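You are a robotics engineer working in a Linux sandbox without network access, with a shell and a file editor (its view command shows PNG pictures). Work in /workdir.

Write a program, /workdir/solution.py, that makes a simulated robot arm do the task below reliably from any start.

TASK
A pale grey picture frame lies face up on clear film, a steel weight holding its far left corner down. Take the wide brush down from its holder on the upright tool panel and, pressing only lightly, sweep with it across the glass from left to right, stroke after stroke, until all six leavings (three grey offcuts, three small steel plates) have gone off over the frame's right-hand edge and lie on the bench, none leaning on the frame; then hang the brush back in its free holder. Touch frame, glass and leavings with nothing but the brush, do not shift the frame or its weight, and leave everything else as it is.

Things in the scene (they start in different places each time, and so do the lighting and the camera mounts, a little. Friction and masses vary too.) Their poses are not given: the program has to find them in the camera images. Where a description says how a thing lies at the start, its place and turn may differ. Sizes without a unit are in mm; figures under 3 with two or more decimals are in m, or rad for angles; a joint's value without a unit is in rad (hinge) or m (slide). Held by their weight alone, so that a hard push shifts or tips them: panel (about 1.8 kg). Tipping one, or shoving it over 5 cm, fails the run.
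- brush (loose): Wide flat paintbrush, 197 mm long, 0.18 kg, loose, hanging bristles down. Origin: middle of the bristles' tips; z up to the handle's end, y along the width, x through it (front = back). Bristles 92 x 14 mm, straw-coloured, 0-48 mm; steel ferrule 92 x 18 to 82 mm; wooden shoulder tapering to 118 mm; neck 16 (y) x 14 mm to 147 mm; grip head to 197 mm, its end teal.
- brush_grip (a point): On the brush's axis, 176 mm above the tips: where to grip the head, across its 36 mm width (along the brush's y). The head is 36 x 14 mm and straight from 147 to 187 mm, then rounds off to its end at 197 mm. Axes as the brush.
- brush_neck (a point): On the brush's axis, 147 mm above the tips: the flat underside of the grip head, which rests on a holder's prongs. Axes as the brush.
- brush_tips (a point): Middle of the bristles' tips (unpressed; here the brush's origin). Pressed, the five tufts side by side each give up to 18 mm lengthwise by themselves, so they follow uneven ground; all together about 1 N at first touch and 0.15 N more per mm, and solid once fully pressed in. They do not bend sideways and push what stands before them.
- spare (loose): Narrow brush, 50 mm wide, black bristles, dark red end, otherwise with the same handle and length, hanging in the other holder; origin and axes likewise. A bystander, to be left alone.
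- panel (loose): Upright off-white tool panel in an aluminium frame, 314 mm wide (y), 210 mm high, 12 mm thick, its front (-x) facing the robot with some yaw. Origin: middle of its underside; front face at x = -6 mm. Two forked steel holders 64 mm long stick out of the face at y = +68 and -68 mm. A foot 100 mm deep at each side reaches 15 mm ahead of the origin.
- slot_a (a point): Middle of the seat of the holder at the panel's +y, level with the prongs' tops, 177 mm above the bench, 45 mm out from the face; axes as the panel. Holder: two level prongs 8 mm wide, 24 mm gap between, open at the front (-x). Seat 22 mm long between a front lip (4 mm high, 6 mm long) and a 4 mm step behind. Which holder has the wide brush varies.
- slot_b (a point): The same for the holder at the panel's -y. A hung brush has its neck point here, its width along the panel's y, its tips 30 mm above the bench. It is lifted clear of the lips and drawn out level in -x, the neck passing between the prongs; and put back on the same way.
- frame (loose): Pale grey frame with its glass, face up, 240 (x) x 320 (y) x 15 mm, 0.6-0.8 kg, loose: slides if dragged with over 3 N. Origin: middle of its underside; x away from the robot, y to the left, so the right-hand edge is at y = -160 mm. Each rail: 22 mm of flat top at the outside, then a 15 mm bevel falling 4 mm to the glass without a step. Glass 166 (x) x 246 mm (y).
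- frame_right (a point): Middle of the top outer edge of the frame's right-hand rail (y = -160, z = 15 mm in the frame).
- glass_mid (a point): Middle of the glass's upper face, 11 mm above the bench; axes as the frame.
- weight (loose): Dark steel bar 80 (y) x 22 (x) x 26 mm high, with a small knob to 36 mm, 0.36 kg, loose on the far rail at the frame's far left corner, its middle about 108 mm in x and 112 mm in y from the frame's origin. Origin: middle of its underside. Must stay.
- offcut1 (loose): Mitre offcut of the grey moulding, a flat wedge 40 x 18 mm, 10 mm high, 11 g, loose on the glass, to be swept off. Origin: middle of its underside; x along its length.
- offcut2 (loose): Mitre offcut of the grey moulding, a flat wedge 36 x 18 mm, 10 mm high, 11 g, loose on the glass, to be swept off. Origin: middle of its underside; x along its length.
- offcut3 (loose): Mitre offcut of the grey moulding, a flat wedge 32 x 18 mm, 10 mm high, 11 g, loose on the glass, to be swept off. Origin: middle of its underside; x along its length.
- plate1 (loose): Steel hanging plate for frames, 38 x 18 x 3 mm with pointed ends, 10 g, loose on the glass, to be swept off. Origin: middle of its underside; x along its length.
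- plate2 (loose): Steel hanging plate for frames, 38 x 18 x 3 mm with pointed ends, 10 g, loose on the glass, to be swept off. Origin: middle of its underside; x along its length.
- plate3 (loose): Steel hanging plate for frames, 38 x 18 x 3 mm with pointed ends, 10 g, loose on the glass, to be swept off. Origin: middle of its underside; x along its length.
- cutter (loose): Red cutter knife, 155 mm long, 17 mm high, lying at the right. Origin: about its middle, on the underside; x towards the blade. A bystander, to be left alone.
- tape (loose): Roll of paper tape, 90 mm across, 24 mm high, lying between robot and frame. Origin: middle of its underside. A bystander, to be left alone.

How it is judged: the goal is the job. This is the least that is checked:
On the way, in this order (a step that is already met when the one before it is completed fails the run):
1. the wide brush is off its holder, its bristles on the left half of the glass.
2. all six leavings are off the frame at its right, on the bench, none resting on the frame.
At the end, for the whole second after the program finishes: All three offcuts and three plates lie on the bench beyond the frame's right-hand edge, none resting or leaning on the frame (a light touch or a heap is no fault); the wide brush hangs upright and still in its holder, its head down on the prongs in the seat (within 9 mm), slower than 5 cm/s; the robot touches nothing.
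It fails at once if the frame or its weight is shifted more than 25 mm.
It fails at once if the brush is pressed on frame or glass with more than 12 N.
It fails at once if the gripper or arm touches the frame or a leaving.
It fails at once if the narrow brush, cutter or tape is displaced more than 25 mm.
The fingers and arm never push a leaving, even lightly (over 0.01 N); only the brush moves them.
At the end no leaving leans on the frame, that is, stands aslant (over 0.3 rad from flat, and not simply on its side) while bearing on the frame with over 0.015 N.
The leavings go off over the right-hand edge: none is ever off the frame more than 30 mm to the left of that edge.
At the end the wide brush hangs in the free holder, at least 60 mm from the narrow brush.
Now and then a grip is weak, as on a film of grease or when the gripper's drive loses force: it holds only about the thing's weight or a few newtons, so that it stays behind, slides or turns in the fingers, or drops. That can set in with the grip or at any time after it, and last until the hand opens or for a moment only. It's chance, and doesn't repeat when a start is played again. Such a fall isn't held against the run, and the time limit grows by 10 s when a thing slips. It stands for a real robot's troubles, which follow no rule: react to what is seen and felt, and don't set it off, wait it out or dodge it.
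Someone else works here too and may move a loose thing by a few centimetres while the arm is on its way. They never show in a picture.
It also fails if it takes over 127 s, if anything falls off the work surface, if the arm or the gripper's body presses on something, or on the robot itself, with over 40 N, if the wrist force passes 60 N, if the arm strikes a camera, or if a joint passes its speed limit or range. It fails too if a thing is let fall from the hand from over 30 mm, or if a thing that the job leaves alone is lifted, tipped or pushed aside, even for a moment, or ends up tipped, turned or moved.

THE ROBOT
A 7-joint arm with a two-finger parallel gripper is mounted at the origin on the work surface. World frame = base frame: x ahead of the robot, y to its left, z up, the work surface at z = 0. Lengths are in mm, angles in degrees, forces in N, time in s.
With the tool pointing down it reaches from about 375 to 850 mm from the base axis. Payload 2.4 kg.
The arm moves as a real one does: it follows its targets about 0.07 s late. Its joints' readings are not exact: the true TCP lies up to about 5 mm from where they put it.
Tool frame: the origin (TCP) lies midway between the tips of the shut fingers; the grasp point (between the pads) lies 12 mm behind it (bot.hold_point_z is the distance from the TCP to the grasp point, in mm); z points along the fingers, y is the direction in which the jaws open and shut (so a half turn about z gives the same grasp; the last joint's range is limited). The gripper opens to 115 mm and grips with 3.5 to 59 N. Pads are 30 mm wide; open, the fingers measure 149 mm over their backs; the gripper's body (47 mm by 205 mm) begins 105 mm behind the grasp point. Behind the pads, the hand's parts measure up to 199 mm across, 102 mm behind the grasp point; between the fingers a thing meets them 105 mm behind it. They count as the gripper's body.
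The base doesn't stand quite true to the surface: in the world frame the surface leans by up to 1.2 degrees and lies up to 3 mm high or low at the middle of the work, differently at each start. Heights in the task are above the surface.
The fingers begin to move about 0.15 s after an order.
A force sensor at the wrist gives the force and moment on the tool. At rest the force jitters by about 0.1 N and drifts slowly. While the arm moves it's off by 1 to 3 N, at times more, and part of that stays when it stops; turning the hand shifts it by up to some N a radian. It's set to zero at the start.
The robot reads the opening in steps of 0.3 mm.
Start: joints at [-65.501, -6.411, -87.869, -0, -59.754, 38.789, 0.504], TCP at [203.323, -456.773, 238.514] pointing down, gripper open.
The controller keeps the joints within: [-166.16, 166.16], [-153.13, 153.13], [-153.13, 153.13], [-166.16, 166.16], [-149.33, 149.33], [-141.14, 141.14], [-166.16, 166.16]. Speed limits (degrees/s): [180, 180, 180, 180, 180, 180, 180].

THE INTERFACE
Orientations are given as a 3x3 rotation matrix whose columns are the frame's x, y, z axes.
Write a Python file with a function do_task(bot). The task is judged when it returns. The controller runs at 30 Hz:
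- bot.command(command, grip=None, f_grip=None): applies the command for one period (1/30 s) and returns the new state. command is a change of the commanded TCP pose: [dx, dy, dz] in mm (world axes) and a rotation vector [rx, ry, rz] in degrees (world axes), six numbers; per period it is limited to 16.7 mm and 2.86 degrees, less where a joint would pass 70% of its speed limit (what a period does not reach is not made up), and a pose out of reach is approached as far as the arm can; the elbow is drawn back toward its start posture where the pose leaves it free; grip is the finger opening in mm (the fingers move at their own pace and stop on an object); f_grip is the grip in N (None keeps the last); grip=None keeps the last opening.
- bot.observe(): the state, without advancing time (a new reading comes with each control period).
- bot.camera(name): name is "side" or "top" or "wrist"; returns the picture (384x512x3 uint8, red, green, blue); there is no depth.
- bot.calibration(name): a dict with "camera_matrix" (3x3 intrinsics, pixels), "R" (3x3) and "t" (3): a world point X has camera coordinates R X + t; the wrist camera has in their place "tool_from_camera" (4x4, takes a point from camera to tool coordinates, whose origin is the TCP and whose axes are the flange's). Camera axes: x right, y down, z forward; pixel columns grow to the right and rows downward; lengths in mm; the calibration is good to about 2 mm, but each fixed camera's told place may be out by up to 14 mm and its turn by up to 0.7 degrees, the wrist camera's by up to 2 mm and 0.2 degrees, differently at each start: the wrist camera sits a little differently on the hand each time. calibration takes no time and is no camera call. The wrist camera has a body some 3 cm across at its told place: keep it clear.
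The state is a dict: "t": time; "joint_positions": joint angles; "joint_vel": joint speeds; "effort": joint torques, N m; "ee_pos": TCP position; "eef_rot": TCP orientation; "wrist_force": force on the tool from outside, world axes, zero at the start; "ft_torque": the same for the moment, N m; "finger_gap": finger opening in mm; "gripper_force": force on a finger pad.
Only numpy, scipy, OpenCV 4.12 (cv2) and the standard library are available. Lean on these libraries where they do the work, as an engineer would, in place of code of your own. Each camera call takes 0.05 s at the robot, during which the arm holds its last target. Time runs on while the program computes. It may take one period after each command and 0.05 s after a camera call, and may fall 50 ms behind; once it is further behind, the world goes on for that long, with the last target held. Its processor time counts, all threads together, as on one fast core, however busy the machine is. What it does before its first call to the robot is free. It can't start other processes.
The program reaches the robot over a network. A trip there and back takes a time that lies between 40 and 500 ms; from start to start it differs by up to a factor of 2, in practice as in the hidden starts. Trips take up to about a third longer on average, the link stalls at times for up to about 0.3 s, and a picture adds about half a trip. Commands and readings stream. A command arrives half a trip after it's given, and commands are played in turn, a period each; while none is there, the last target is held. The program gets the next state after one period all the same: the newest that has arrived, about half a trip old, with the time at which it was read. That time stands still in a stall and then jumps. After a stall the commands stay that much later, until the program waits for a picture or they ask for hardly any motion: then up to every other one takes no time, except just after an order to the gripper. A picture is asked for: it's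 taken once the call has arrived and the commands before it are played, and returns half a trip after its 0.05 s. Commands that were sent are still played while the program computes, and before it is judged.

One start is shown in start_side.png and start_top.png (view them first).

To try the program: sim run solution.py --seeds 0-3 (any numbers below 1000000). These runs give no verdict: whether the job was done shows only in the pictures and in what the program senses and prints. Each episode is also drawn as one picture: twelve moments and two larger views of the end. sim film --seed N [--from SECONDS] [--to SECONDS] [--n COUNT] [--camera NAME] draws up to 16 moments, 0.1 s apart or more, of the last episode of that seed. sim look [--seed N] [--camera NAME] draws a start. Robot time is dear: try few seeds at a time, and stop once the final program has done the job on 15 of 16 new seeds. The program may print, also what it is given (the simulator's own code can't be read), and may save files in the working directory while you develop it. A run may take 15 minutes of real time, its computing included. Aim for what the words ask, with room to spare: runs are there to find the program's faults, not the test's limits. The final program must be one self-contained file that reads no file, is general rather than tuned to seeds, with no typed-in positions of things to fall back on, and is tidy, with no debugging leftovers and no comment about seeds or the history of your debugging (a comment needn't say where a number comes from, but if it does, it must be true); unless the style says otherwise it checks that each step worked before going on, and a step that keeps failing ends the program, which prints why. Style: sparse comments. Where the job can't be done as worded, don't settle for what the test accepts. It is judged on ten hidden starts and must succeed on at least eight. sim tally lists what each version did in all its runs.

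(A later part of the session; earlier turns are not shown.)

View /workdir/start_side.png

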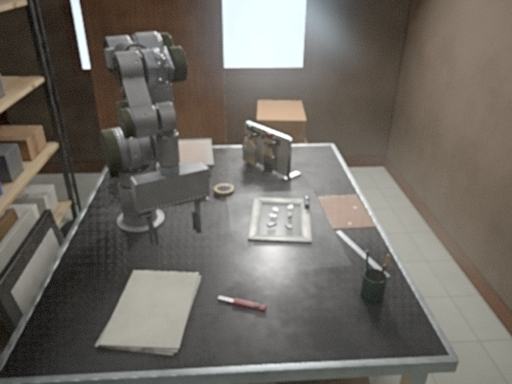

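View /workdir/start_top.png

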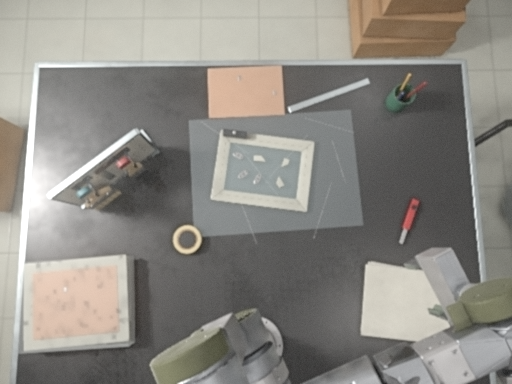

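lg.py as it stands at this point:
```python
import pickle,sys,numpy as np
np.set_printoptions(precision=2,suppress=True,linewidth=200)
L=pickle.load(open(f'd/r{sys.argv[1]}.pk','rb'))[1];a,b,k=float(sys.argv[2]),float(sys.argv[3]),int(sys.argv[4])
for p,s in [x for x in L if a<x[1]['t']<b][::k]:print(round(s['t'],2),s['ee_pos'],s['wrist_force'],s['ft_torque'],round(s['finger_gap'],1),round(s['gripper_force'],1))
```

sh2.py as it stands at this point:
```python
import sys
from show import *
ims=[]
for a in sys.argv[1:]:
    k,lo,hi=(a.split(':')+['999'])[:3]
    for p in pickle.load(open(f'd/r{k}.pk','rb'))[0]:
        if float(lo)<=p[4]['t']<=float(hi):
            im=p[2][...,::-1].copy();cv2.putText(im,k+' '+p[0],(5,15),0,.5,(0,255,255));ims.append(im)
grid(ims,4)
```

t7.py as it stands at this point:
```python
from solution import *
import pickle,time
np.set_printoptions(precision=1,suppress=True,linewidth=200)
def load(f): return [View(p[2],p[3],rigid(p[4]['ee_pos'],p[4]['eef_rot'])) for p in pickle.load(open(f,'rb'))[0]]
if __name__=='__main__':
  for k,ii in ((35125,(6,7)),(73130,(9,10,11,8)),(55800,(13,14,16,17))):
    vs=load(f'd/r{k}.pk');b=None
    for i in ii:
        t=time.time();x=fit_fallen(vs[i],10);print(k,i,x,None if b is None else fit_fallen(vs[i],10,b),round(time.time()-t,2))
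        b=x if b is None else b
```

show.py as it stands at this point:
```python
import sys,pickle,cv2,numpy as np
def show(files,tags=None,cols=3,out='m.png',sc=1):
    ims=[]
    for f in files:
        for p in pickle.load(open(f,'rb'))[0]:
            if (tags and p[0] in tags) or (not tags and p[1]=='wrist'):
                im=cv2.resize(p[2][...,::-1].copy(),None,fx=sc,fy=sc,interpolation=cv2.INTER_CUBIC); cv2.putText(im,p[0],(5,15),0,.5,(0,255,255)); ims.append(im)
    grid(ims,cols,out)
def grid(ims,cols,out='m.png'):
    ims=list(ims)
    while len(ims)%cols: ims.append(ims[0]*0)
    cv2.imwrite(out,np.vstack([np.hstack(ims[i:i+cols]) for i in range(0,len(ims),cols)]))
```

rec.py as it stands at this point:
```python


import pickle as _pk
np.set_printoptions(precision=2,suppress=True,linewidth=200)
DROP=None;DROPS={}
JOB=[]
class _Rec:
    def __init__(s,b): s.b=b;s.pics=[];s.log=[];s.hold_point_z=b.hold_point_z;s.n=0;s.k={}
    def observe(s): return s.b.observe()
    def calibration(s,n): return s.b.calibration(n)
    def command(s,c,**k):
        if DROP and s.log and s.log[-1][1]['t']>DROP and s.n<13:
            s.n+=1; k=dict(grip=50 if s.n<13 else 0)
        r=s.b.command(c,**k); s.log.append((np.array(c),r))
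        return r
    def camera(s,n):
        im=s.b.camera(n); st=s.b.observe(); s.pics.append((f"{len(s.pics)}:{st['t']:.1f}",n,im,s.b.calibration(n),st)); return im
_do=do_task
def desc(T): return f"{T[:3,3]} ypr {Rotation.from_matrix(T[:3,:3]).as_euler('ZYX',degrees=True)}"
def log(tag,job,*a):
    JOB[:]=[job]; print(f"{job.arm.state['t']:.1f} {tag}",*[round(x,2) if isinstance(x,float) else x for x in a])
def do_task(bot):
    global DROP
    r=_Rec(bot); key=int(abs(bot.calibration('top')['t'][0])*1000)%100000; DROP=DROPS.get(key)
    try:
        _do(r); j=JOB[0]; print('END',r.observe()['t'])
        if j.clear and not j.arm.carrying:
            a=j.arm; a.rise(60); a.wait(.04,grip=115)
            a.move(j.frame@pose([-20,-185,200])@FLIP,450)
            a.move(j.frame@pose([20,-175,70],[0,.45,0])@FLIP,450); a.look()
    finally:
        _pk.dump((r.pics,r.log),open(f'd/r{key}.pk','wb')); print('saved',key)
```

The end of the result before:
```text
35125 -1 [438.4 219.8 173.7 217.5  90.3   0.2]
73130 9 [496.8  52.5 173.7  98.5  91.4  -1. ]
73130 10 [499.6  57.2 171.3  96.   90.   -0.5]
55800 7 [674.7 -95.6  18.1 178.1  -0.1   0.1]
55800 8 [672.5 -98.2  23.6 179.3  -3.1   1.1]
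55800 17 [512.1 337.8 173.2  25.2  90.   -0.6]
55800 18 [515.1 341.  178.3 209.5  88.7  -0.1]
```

```bash
cd /workdir; python3 - <<'E'
s=open('rec.py').read()
i=s.index("        if DROP and");j=s.index("    def camera")
s=s[:i]+'''        t=s.log[-1][1]['t'] if s.log else 0
        if DROP and DROP>0 and t>DROP and s.n<13:
            s.n+=1; k=dict(grip=50 if s.n<13 else 0)
        if DROP and DROP<0 and t>-DROP and s.n<2:
            if k.get('grip',0)>50: s.n=2
            else: s.n=1; k=dict(k,f_grip=3.5)
        r=s.b.command(c,**k); s.log.append((np.array(c),r))
        return s.fake(r)
    def fake(s,r): return dict(r,gripper_force=55.) if DROP and DROP<0 and s.n==1 else r
'''+s[j:]
s=s.replace("def observe(s): return s.b.observe()","def observe(s): return s.fake(s.b.observe())")
open('rec.py','w').write(s)
E
cat solution.py rec.py > dev.py; echo "DROPS={35125:-27,55800:15.9,19740:56}" >> dev.py; sim run dev.py --seeds 7,9,10 | grep -v "hover"
```

```text
seed 7: ran (100.32 s, 2.33 s of it while the program computed)
  peaks (forces smoothed over 0.04 s; joint_speed as a share of its limit): {'wrist_N': 8.51, 'joint_speed': 0.67}
  printed:
    4.2 panel [477.5  334.37   6.39] ypr [36.55 -0.    0.  ]
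    5.8 hung [-55.48 -70.63  31.04]
    8 s: weak grip, closing again
    10.3 gripped [ -0.12   0.49 160.    -0.46] 35.73 55.0
    12.1 hold [ -0.19   0.45 160.28  -0.81] 55.0
    13.9 hold [ -0.13   0.5  160.17  -0.85] 55.0
    13.9 out [ 0.85  0.26 -0.  ] ypr [-0.09 -0.   -0.  ] [-54.74 -69.32  30.74]
    17.3 hold [ -0.27   0.49 160.44  -0.61] 55.0
    17.3 frame [575.15 -57.66   3.3 ] ypr [-6.84 -0.42  0.72] 0.94
    17.3 leavings [array([ 42., -64.]), array([27., 13.]), array([-33., -32.]), array([-40.,  73.]), array([  -8., -101.]), array([21., 74.])] -188
    20.0 hold [ -0.17   0.15 159.75  -0.85] 55.0
    23.5 feel -0.8
    26.2 hold [ -0.15   0.32 159.93  -1.05] 55.0
    29.6 feel 0.64
    37.1 hold [  1.09   0.14 157.19 -10.18] 55.0
    37 s: the brush has moved in the fingers
    38.6 hold [  1.09   0.14 157.2  -10.19] 55.0
    42.0 feel 4.37
    45.2 gripped [  0.64   0.06 160.     0.06] 35.73 55.0
    48.5 hold [  0.56   0.11 161.14   0.31] 55.0
    48.5 frame [575.23 -57.88   3.3 ] ypr [-6.83 -0.42  0.72] 0.95
    48.5 leavings [array([ 43., -64.]), array([27., 13.]), array([ -21., -105.]), array([21., 75.]), array([ -64., -133.])] -188
    51.2 hold [  0.65   0.03 160.49   0.13] 55.0
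    54.5 feel 1.11
    62.0 hold [  0.64   0.05 160.7   -0.13] 55.0
    65.2 feel 1.31
    72.7 hold [  0.37   0.06 160.86  -0.45] 55.0
    75.9 feel 1.26
    83.6 hold [  0.63  -0.01 160.83  -0.3 ] 55.0
    83.6 frame [574.61 -56.9    3.3 ] ypr [-6.83 -0.42  0.72] 0.96
    83.6 leavings [] -188
    86.3 hold [  0.65   0.09 160.67  -0.39] 55.0
    86.3 back [-0.04 -0.07 -0.  ] ypr [ 0.02 -0.   -0.  ]
    88.1 hold [  0.61   0.12 160.76  -0.64] 55.0
    88.1 in [-0.62  0.49 -0.  ] ypr [-0.04 -0.   -0.  ]
    89.9 push -0.89
    91.1 hold [  0.64   0.37 160.71  -0.56] 55.0
    94.8 hung [-54.81 -68.31  31.3 ]
    done: the frame is clear and the brush hangs in its holder
    END 94.825
    saved 35125
seed 9: ran (66.68 s, 2.03 s of it while the program computed)
  peaks (forces smoothed over 0.04 s; joint_speed as a share of its limit): {'wrist_N': 10.19, 'joint_speed': 0.57}
  printed:
    3.8 panel [592.05 227.52   0.2 ] ypr [24.31  0.    0.  ]
    5.2 hung [-58.65  68.75  28.1 ]
    7.2 gripped [  1.64  -1.02 160.     1.27] 35.73 55.0
    8.6 hold [  1.1   -1.02 161.64   1.03] 55.0
    10.2 hold [  1.59  -1.01 160.11   1.64] 55.0
    10.2 out [-1.07  0.17 -0.  ] ypr [0.07 0.   0.  ] [-56.32  68.37  28.54]
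    14.4 hold [  1.14  -1.01 161.51   1.  ] 55.0
    14.4 frame [ 466.13 -175.18    2.72] ypr [ 5.74  0.82 -0.6 ] 0.94
    14.4 leavings [array([23., 17.]), array([-24.,  61.]), array([42., 83.]), array([ 34., -64.]), array([-18., -88.]), array([-31., -10.])] -176
    16.9 hold [  1.39  -1.04 160.93   1.27] 55.0
    20.1 feel -0.72
    22.7 hold [  1.48  -1.06 160.64   1.23] 55.0
    25.9 feel 0.12
    33.1 hold [  1.39  -1.33 160.78   0.68] 55.0
    36.0 feel 0.22
    43.2 hold [  1.2   -1.03 161.17   0.07] 55.0
    46.2 feel -0.03
    53.7 hold [  1.41  -0.89 159.78   0.34] 55.0
    53.7 frame [ 465.43 -174.72    2.72] ypr [ 5.68  0.82 -0.6 ] 0.95
    53.7 leavings [] -176
    57.2 hold None 0.0
    57.2 back [-0.78  0.59 -0.  ] ypr [-0.02 -0.    0.  ]
    57 s: the brush has dropped out of the fingers
    60.5 fallen [486.06 235.8   73.05 224.82  27.73   1.5 ]
    stopped: the brush has fallen too near the panel to be picked up
    END 61.075
    saved 19740
seed 10: ran (107.89 s, 2.91 s of it while the program computed)
  peaks (forces smoothed over 0.04 s; joint_speed as a share of its limit): {'wrist_N': 5.16, 'joint_speed': 0.67}
  printed:
    4.5 panel [522.51 424.12   7.68] ypr [28.7  0.   0. ]
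    6.1 hung [-54.77 -68.96  28.39]
    8.4 gripped [  0.97   1.46 160.     0.49] 35.73 55.0
    9.9 hold [  0.98   1.48 160.63   1.11] 55.0
    11.8 hold [  1.06   1.43 160.49   0.92] 55.0
    11.8 out [ 1.16  0.27 -0.  ] ypr [-0.01  0.   -0.  ] [-54.39 -68.48  27.97]
    15.8 hold [  0.69   1.47 161.83   0.78] 55.0
    15.8 frame [579.81 -76.98   0.15] ypr [-8.69  0.62  0.45] 0.96
    15.8 leavings [array([-20., -67.]), array([-39.,  12.]), array([ 37., -62.]), array([-39.,  76.]), array([31., 81.]), array([30., 19.])] -188
    17 s: the brush has dropped out of the fingers
    21.7 fallen [260.19 -51.34  14.25 351.7    3.58   0.3 ]
    24.4 close [260.22 -55.03  14.61 351.94   2.67  -1.5 ]
    24.4 tool -4.5
    32.9 picked [-11.55   1.49 172.01 -11.01]
    35.2 hold [-11.55   1.51 172.03 -11.  ] 55.0
    35.2 frame [581.74 -77.43   0.13] ypr [-8.63  0.62  0.45] 0.89
    37.8 hold [-11.69   1.03 172.44 -10.97] 55.0
    41.5 feel 0.74
    44.2 gripped [  5.01   0.9  160.     1.33] 35.73 55.0
    47.5 hold [  4.7    0.96 161.84   1.28] 55.0
    47.5 frame [579.76 -77.28   0.15] ypr [-8.71  0.62  0.45] 0.97
    47.5 leavings [array([-20., -67.]), array([-39.,  12.]), array([-39.,  76.]), array([ 37., -62.]), array([30., 81.]), array([30., 19.])] -188
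    50.3 hold [  5.01   0.88 160.18   1.21] 55.0
    54.4 feel 0.63
    57.2 hold [  5.01   0.93 160.77   1.13] 55.0
    61.4 feel 0.21
    68.8 hold [  5.02   0.89 160.08   1.14] 55.0
    72.1 feel 0.38
    79.4 hold [  5.     0.92 160.25   1.11] 55.0
    82.6 feel 0.2
    90.3 hold [  4.64   0.95 162.     1.18] 55.0
    90.3 frame [579.71 -76.63   0.16] ypr [-8.58  0.62  0.45] 0.97
    90.3 leavings [] -188
    93.6 hold [  5.01   1.12 160.57   1.1 ] 55.0
    93.6 back [-0.31 -2.07 -0.  ] ypr [-0.04  0.    0.  ]
    95.3 hold [  5.01   0.97 160.77   1.12] 55.0
    95.3 in [ 0.12  2.01 -0.  ] ypr [ 0.03 -0.   -0.  ]
    97.0 push 0.1
    98.2 hold [  5.     0.95 160.85   1.11] 55.0
    102.0 hung [-54.81 -68.01  28.89]
    done: the frame is clear and the brush hangs in its holder
    END 102.0917
    saved 55800
seed 7 drawn, picture: /workdir/pics/film_22_7.png
seed 9 drawn, picture: /workdir/pics/film_22_9.png
seed 10 drawn, picture: /workdir/pics/film_22_10.png
3 run
```

```bash
cd /workdir; python3 lg.py 35125 6.5 10.6 3; python3 sh2.py 19740:57 55800:21:45 35125:48:49 35125:99
```

View /workdir/m.png

```text
6.53 [475.69 247.36 235.89] [-5.    1.17 -0.41] [ 0.07  0.12 -0.06] 65.9 0.0
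6.62 [474.18 246.01 224.56] [-3.86  0.79 -1.33] [ 0.08  0.07 -0.06] 65.9 0.0
6.73 [476.82 246.74 219.35] [-4.84  0.74  2.06] [ 0.1   0.05 -0.07] 65.9 0.0
6.83 [475.1  245.33 206.6 ] [-5.38  0.09 -1.7 ] [ 0.05  0.17 -0.05] 65.9 0.0
6.93 [474.31 244.49 198.81] [-4.98  0.85 -1.2 ] [ 0.08  0.11 -0.07] 65.9 0.0
6.99 [474.67 244.59 197.45] [-4.88  0.81 -0.96] [ 0.06  0.12 -0.07] 65.9 0.0
7.12 [475.32 244.92 197.87] [-4.75  1.04 -0.09] [ 0.07  0.11 -0.07] 65.9 0.0
7.21 [475.05 244.78 197.42] [-5.03  0.87 -0.5 ] [ 0.06  0.14 -0.07] 65.1 0.0
7.29 [475.11 244.79 197.33] [-4.76  1.04 -0.14] [ 0.08  0.12 -0.07] 57.3 0.0
7.44 [475.06 244.76 197.08] [-4.82  1.13 -0.32] [ 0.07  0.11 -0.07] 39.3 0.0
7.53 [475.08 244.78 197.1 ] [-4.93  1.07 -0.34] [ 0.09  0.11 -0.08] 35.7 55.0
8.13 [475.07 244.84 197.09] [-5.14  1.02  0.18] [ 0.1   0.23 -0.06] 36.0 14.0
8.2 [475.09 244.84 197.1 ] [-5.18  1.09  0.08] [ 0.09  0.23 -0.06] 36.0 13.9
8.29 [475.1  244.84 197.1 ] [-5.13  0.85  0.06] [ 0.09  0.23 -0.06] 36.0 13.9
8.45 [475.09 244.85 197.1 ] [-5.2   1.01  0.21] [ 0.09  0.24 -0.06] 36.0 14.0
8.53 [475.1  244.85 197.1 ] [-5.22  0.95  0.2 ] [ 0.08  0.23 -0.08] 35.7 55.0
8.68 [475.41 244.93 197.1 ] [-4.7   1.08 -0.39] [ 0.09  0.1  -0.06] 39.9 0.0
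8.77 [475.36 244.96 197.12] [-5.01  0.81 -0.37] [ 0.07  0.14 -0.08] 49.0 0.0
8.84 [475.4  244.95 197.12] [-4.85  0.95 -0.35] [ 0.06  0.11 -0.06] 58.2 0.0
8.94 [475.41 244.97 197.11] [-4.88  1.06 -0.37] [ 0.07  0.11 -0.07] 65.1 0.0
9.09 [475.29 244.9  197.11] [-4.75  1.15 -0.47] [ 0.08  0.1  -0.07] 65.9 0.0
9.19 [475.14 244.83 197.1 ] [-4.72  1.18 -0.43] [ 0.08  0.11 -0.06] 65.9 0.0
9.27 [475.1  244.8  197.12] [-4.86  1.   -0.53] [ 0.08  0.1  -0.06] 65.9 0.0
9.36 [475.06 244.77 197.12] [-4.88  1.03 -0.45] [ 0.07  0.11 -0.06] 64.5 0.0
9.45 [475.03 244.76 197.12] [-4.93  1.08 -0.48] [ 0.07  0.11 -0.06] 55.4 0.0
9.55 [474.99 244.74 197.11] [-4.84  1.06 -0.39] [ 0.06  0.1  -0.07] 43.5 0.0
9.65 [474.99 244.73 197.13] [-4.85  1.   -0.05] [ 0.09  0.11 -0.07] 35.7 55.0
10.45 [475.01 244.77 197.15] [-5.01  0.92 -1.07] [ 0.06  0.16 -0.06] 35.7 55.0
10.55 [475.03 244.78 197.15] [-4.96  0.92 -1.47] [ 0.06  0.14 -0.09] 35.7 55.0
```

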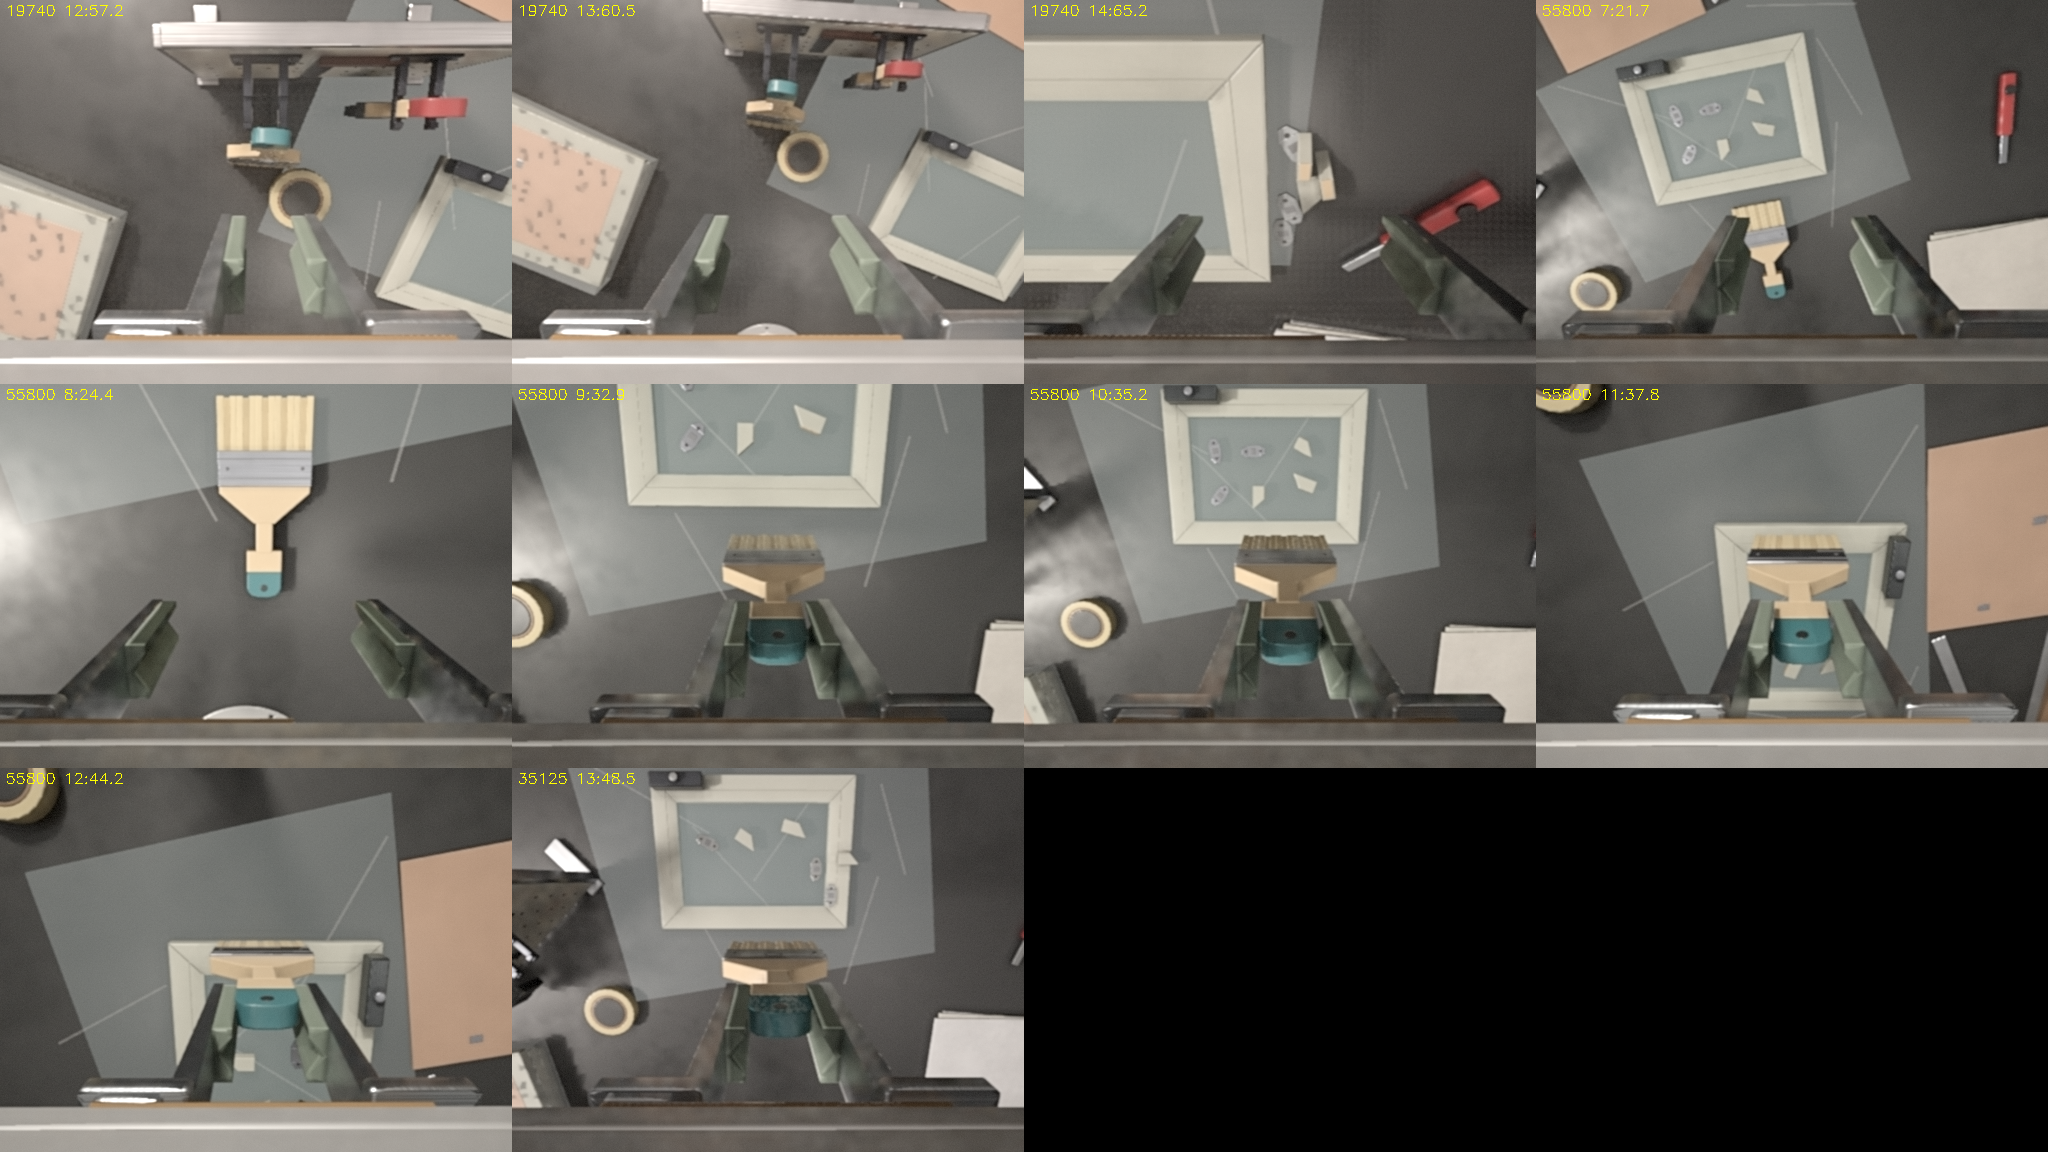

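```bash
cd /workdir; cat > t8.py <<'E'
from t7 import *
from show import grid
ims=[]
for k,ii in ((35125,(7,13,17)),(55800,(6,-6))):
    vs=load(f'd/r{k}.pk')
    for i in ii:
        v=vs[i];T,sh=fit_frame(v,search_frame(v,(575,-60),280),False);print(sh)
        R=v.rectify(v.rgb,T,np.arange(-130,131.),np.arange(-200,-80.),15)
        g=np.log(cv2.GaussianBlur(R,(0,0),.7)+5)[...,1]
        from scipy.ndimage import median_filter
        d=g-median_filter(g,(61,1))
        ims.append(cv2.resize(np.hstack([R[...,::-1].astype('u1'),cv2.cvtColor(np.clip(128+d*1500,0,255).astype('u1'),cv2.COLOR_GRAY2BGR)]),None,fx=2,fy=2))
grid(ims,3)
E
python3 t8.py
```

View /workdir/m.png

```text
0.9427083333333334
0.9479166666666666
0.9583333333333334
0.9635416666666666
0.96875
```

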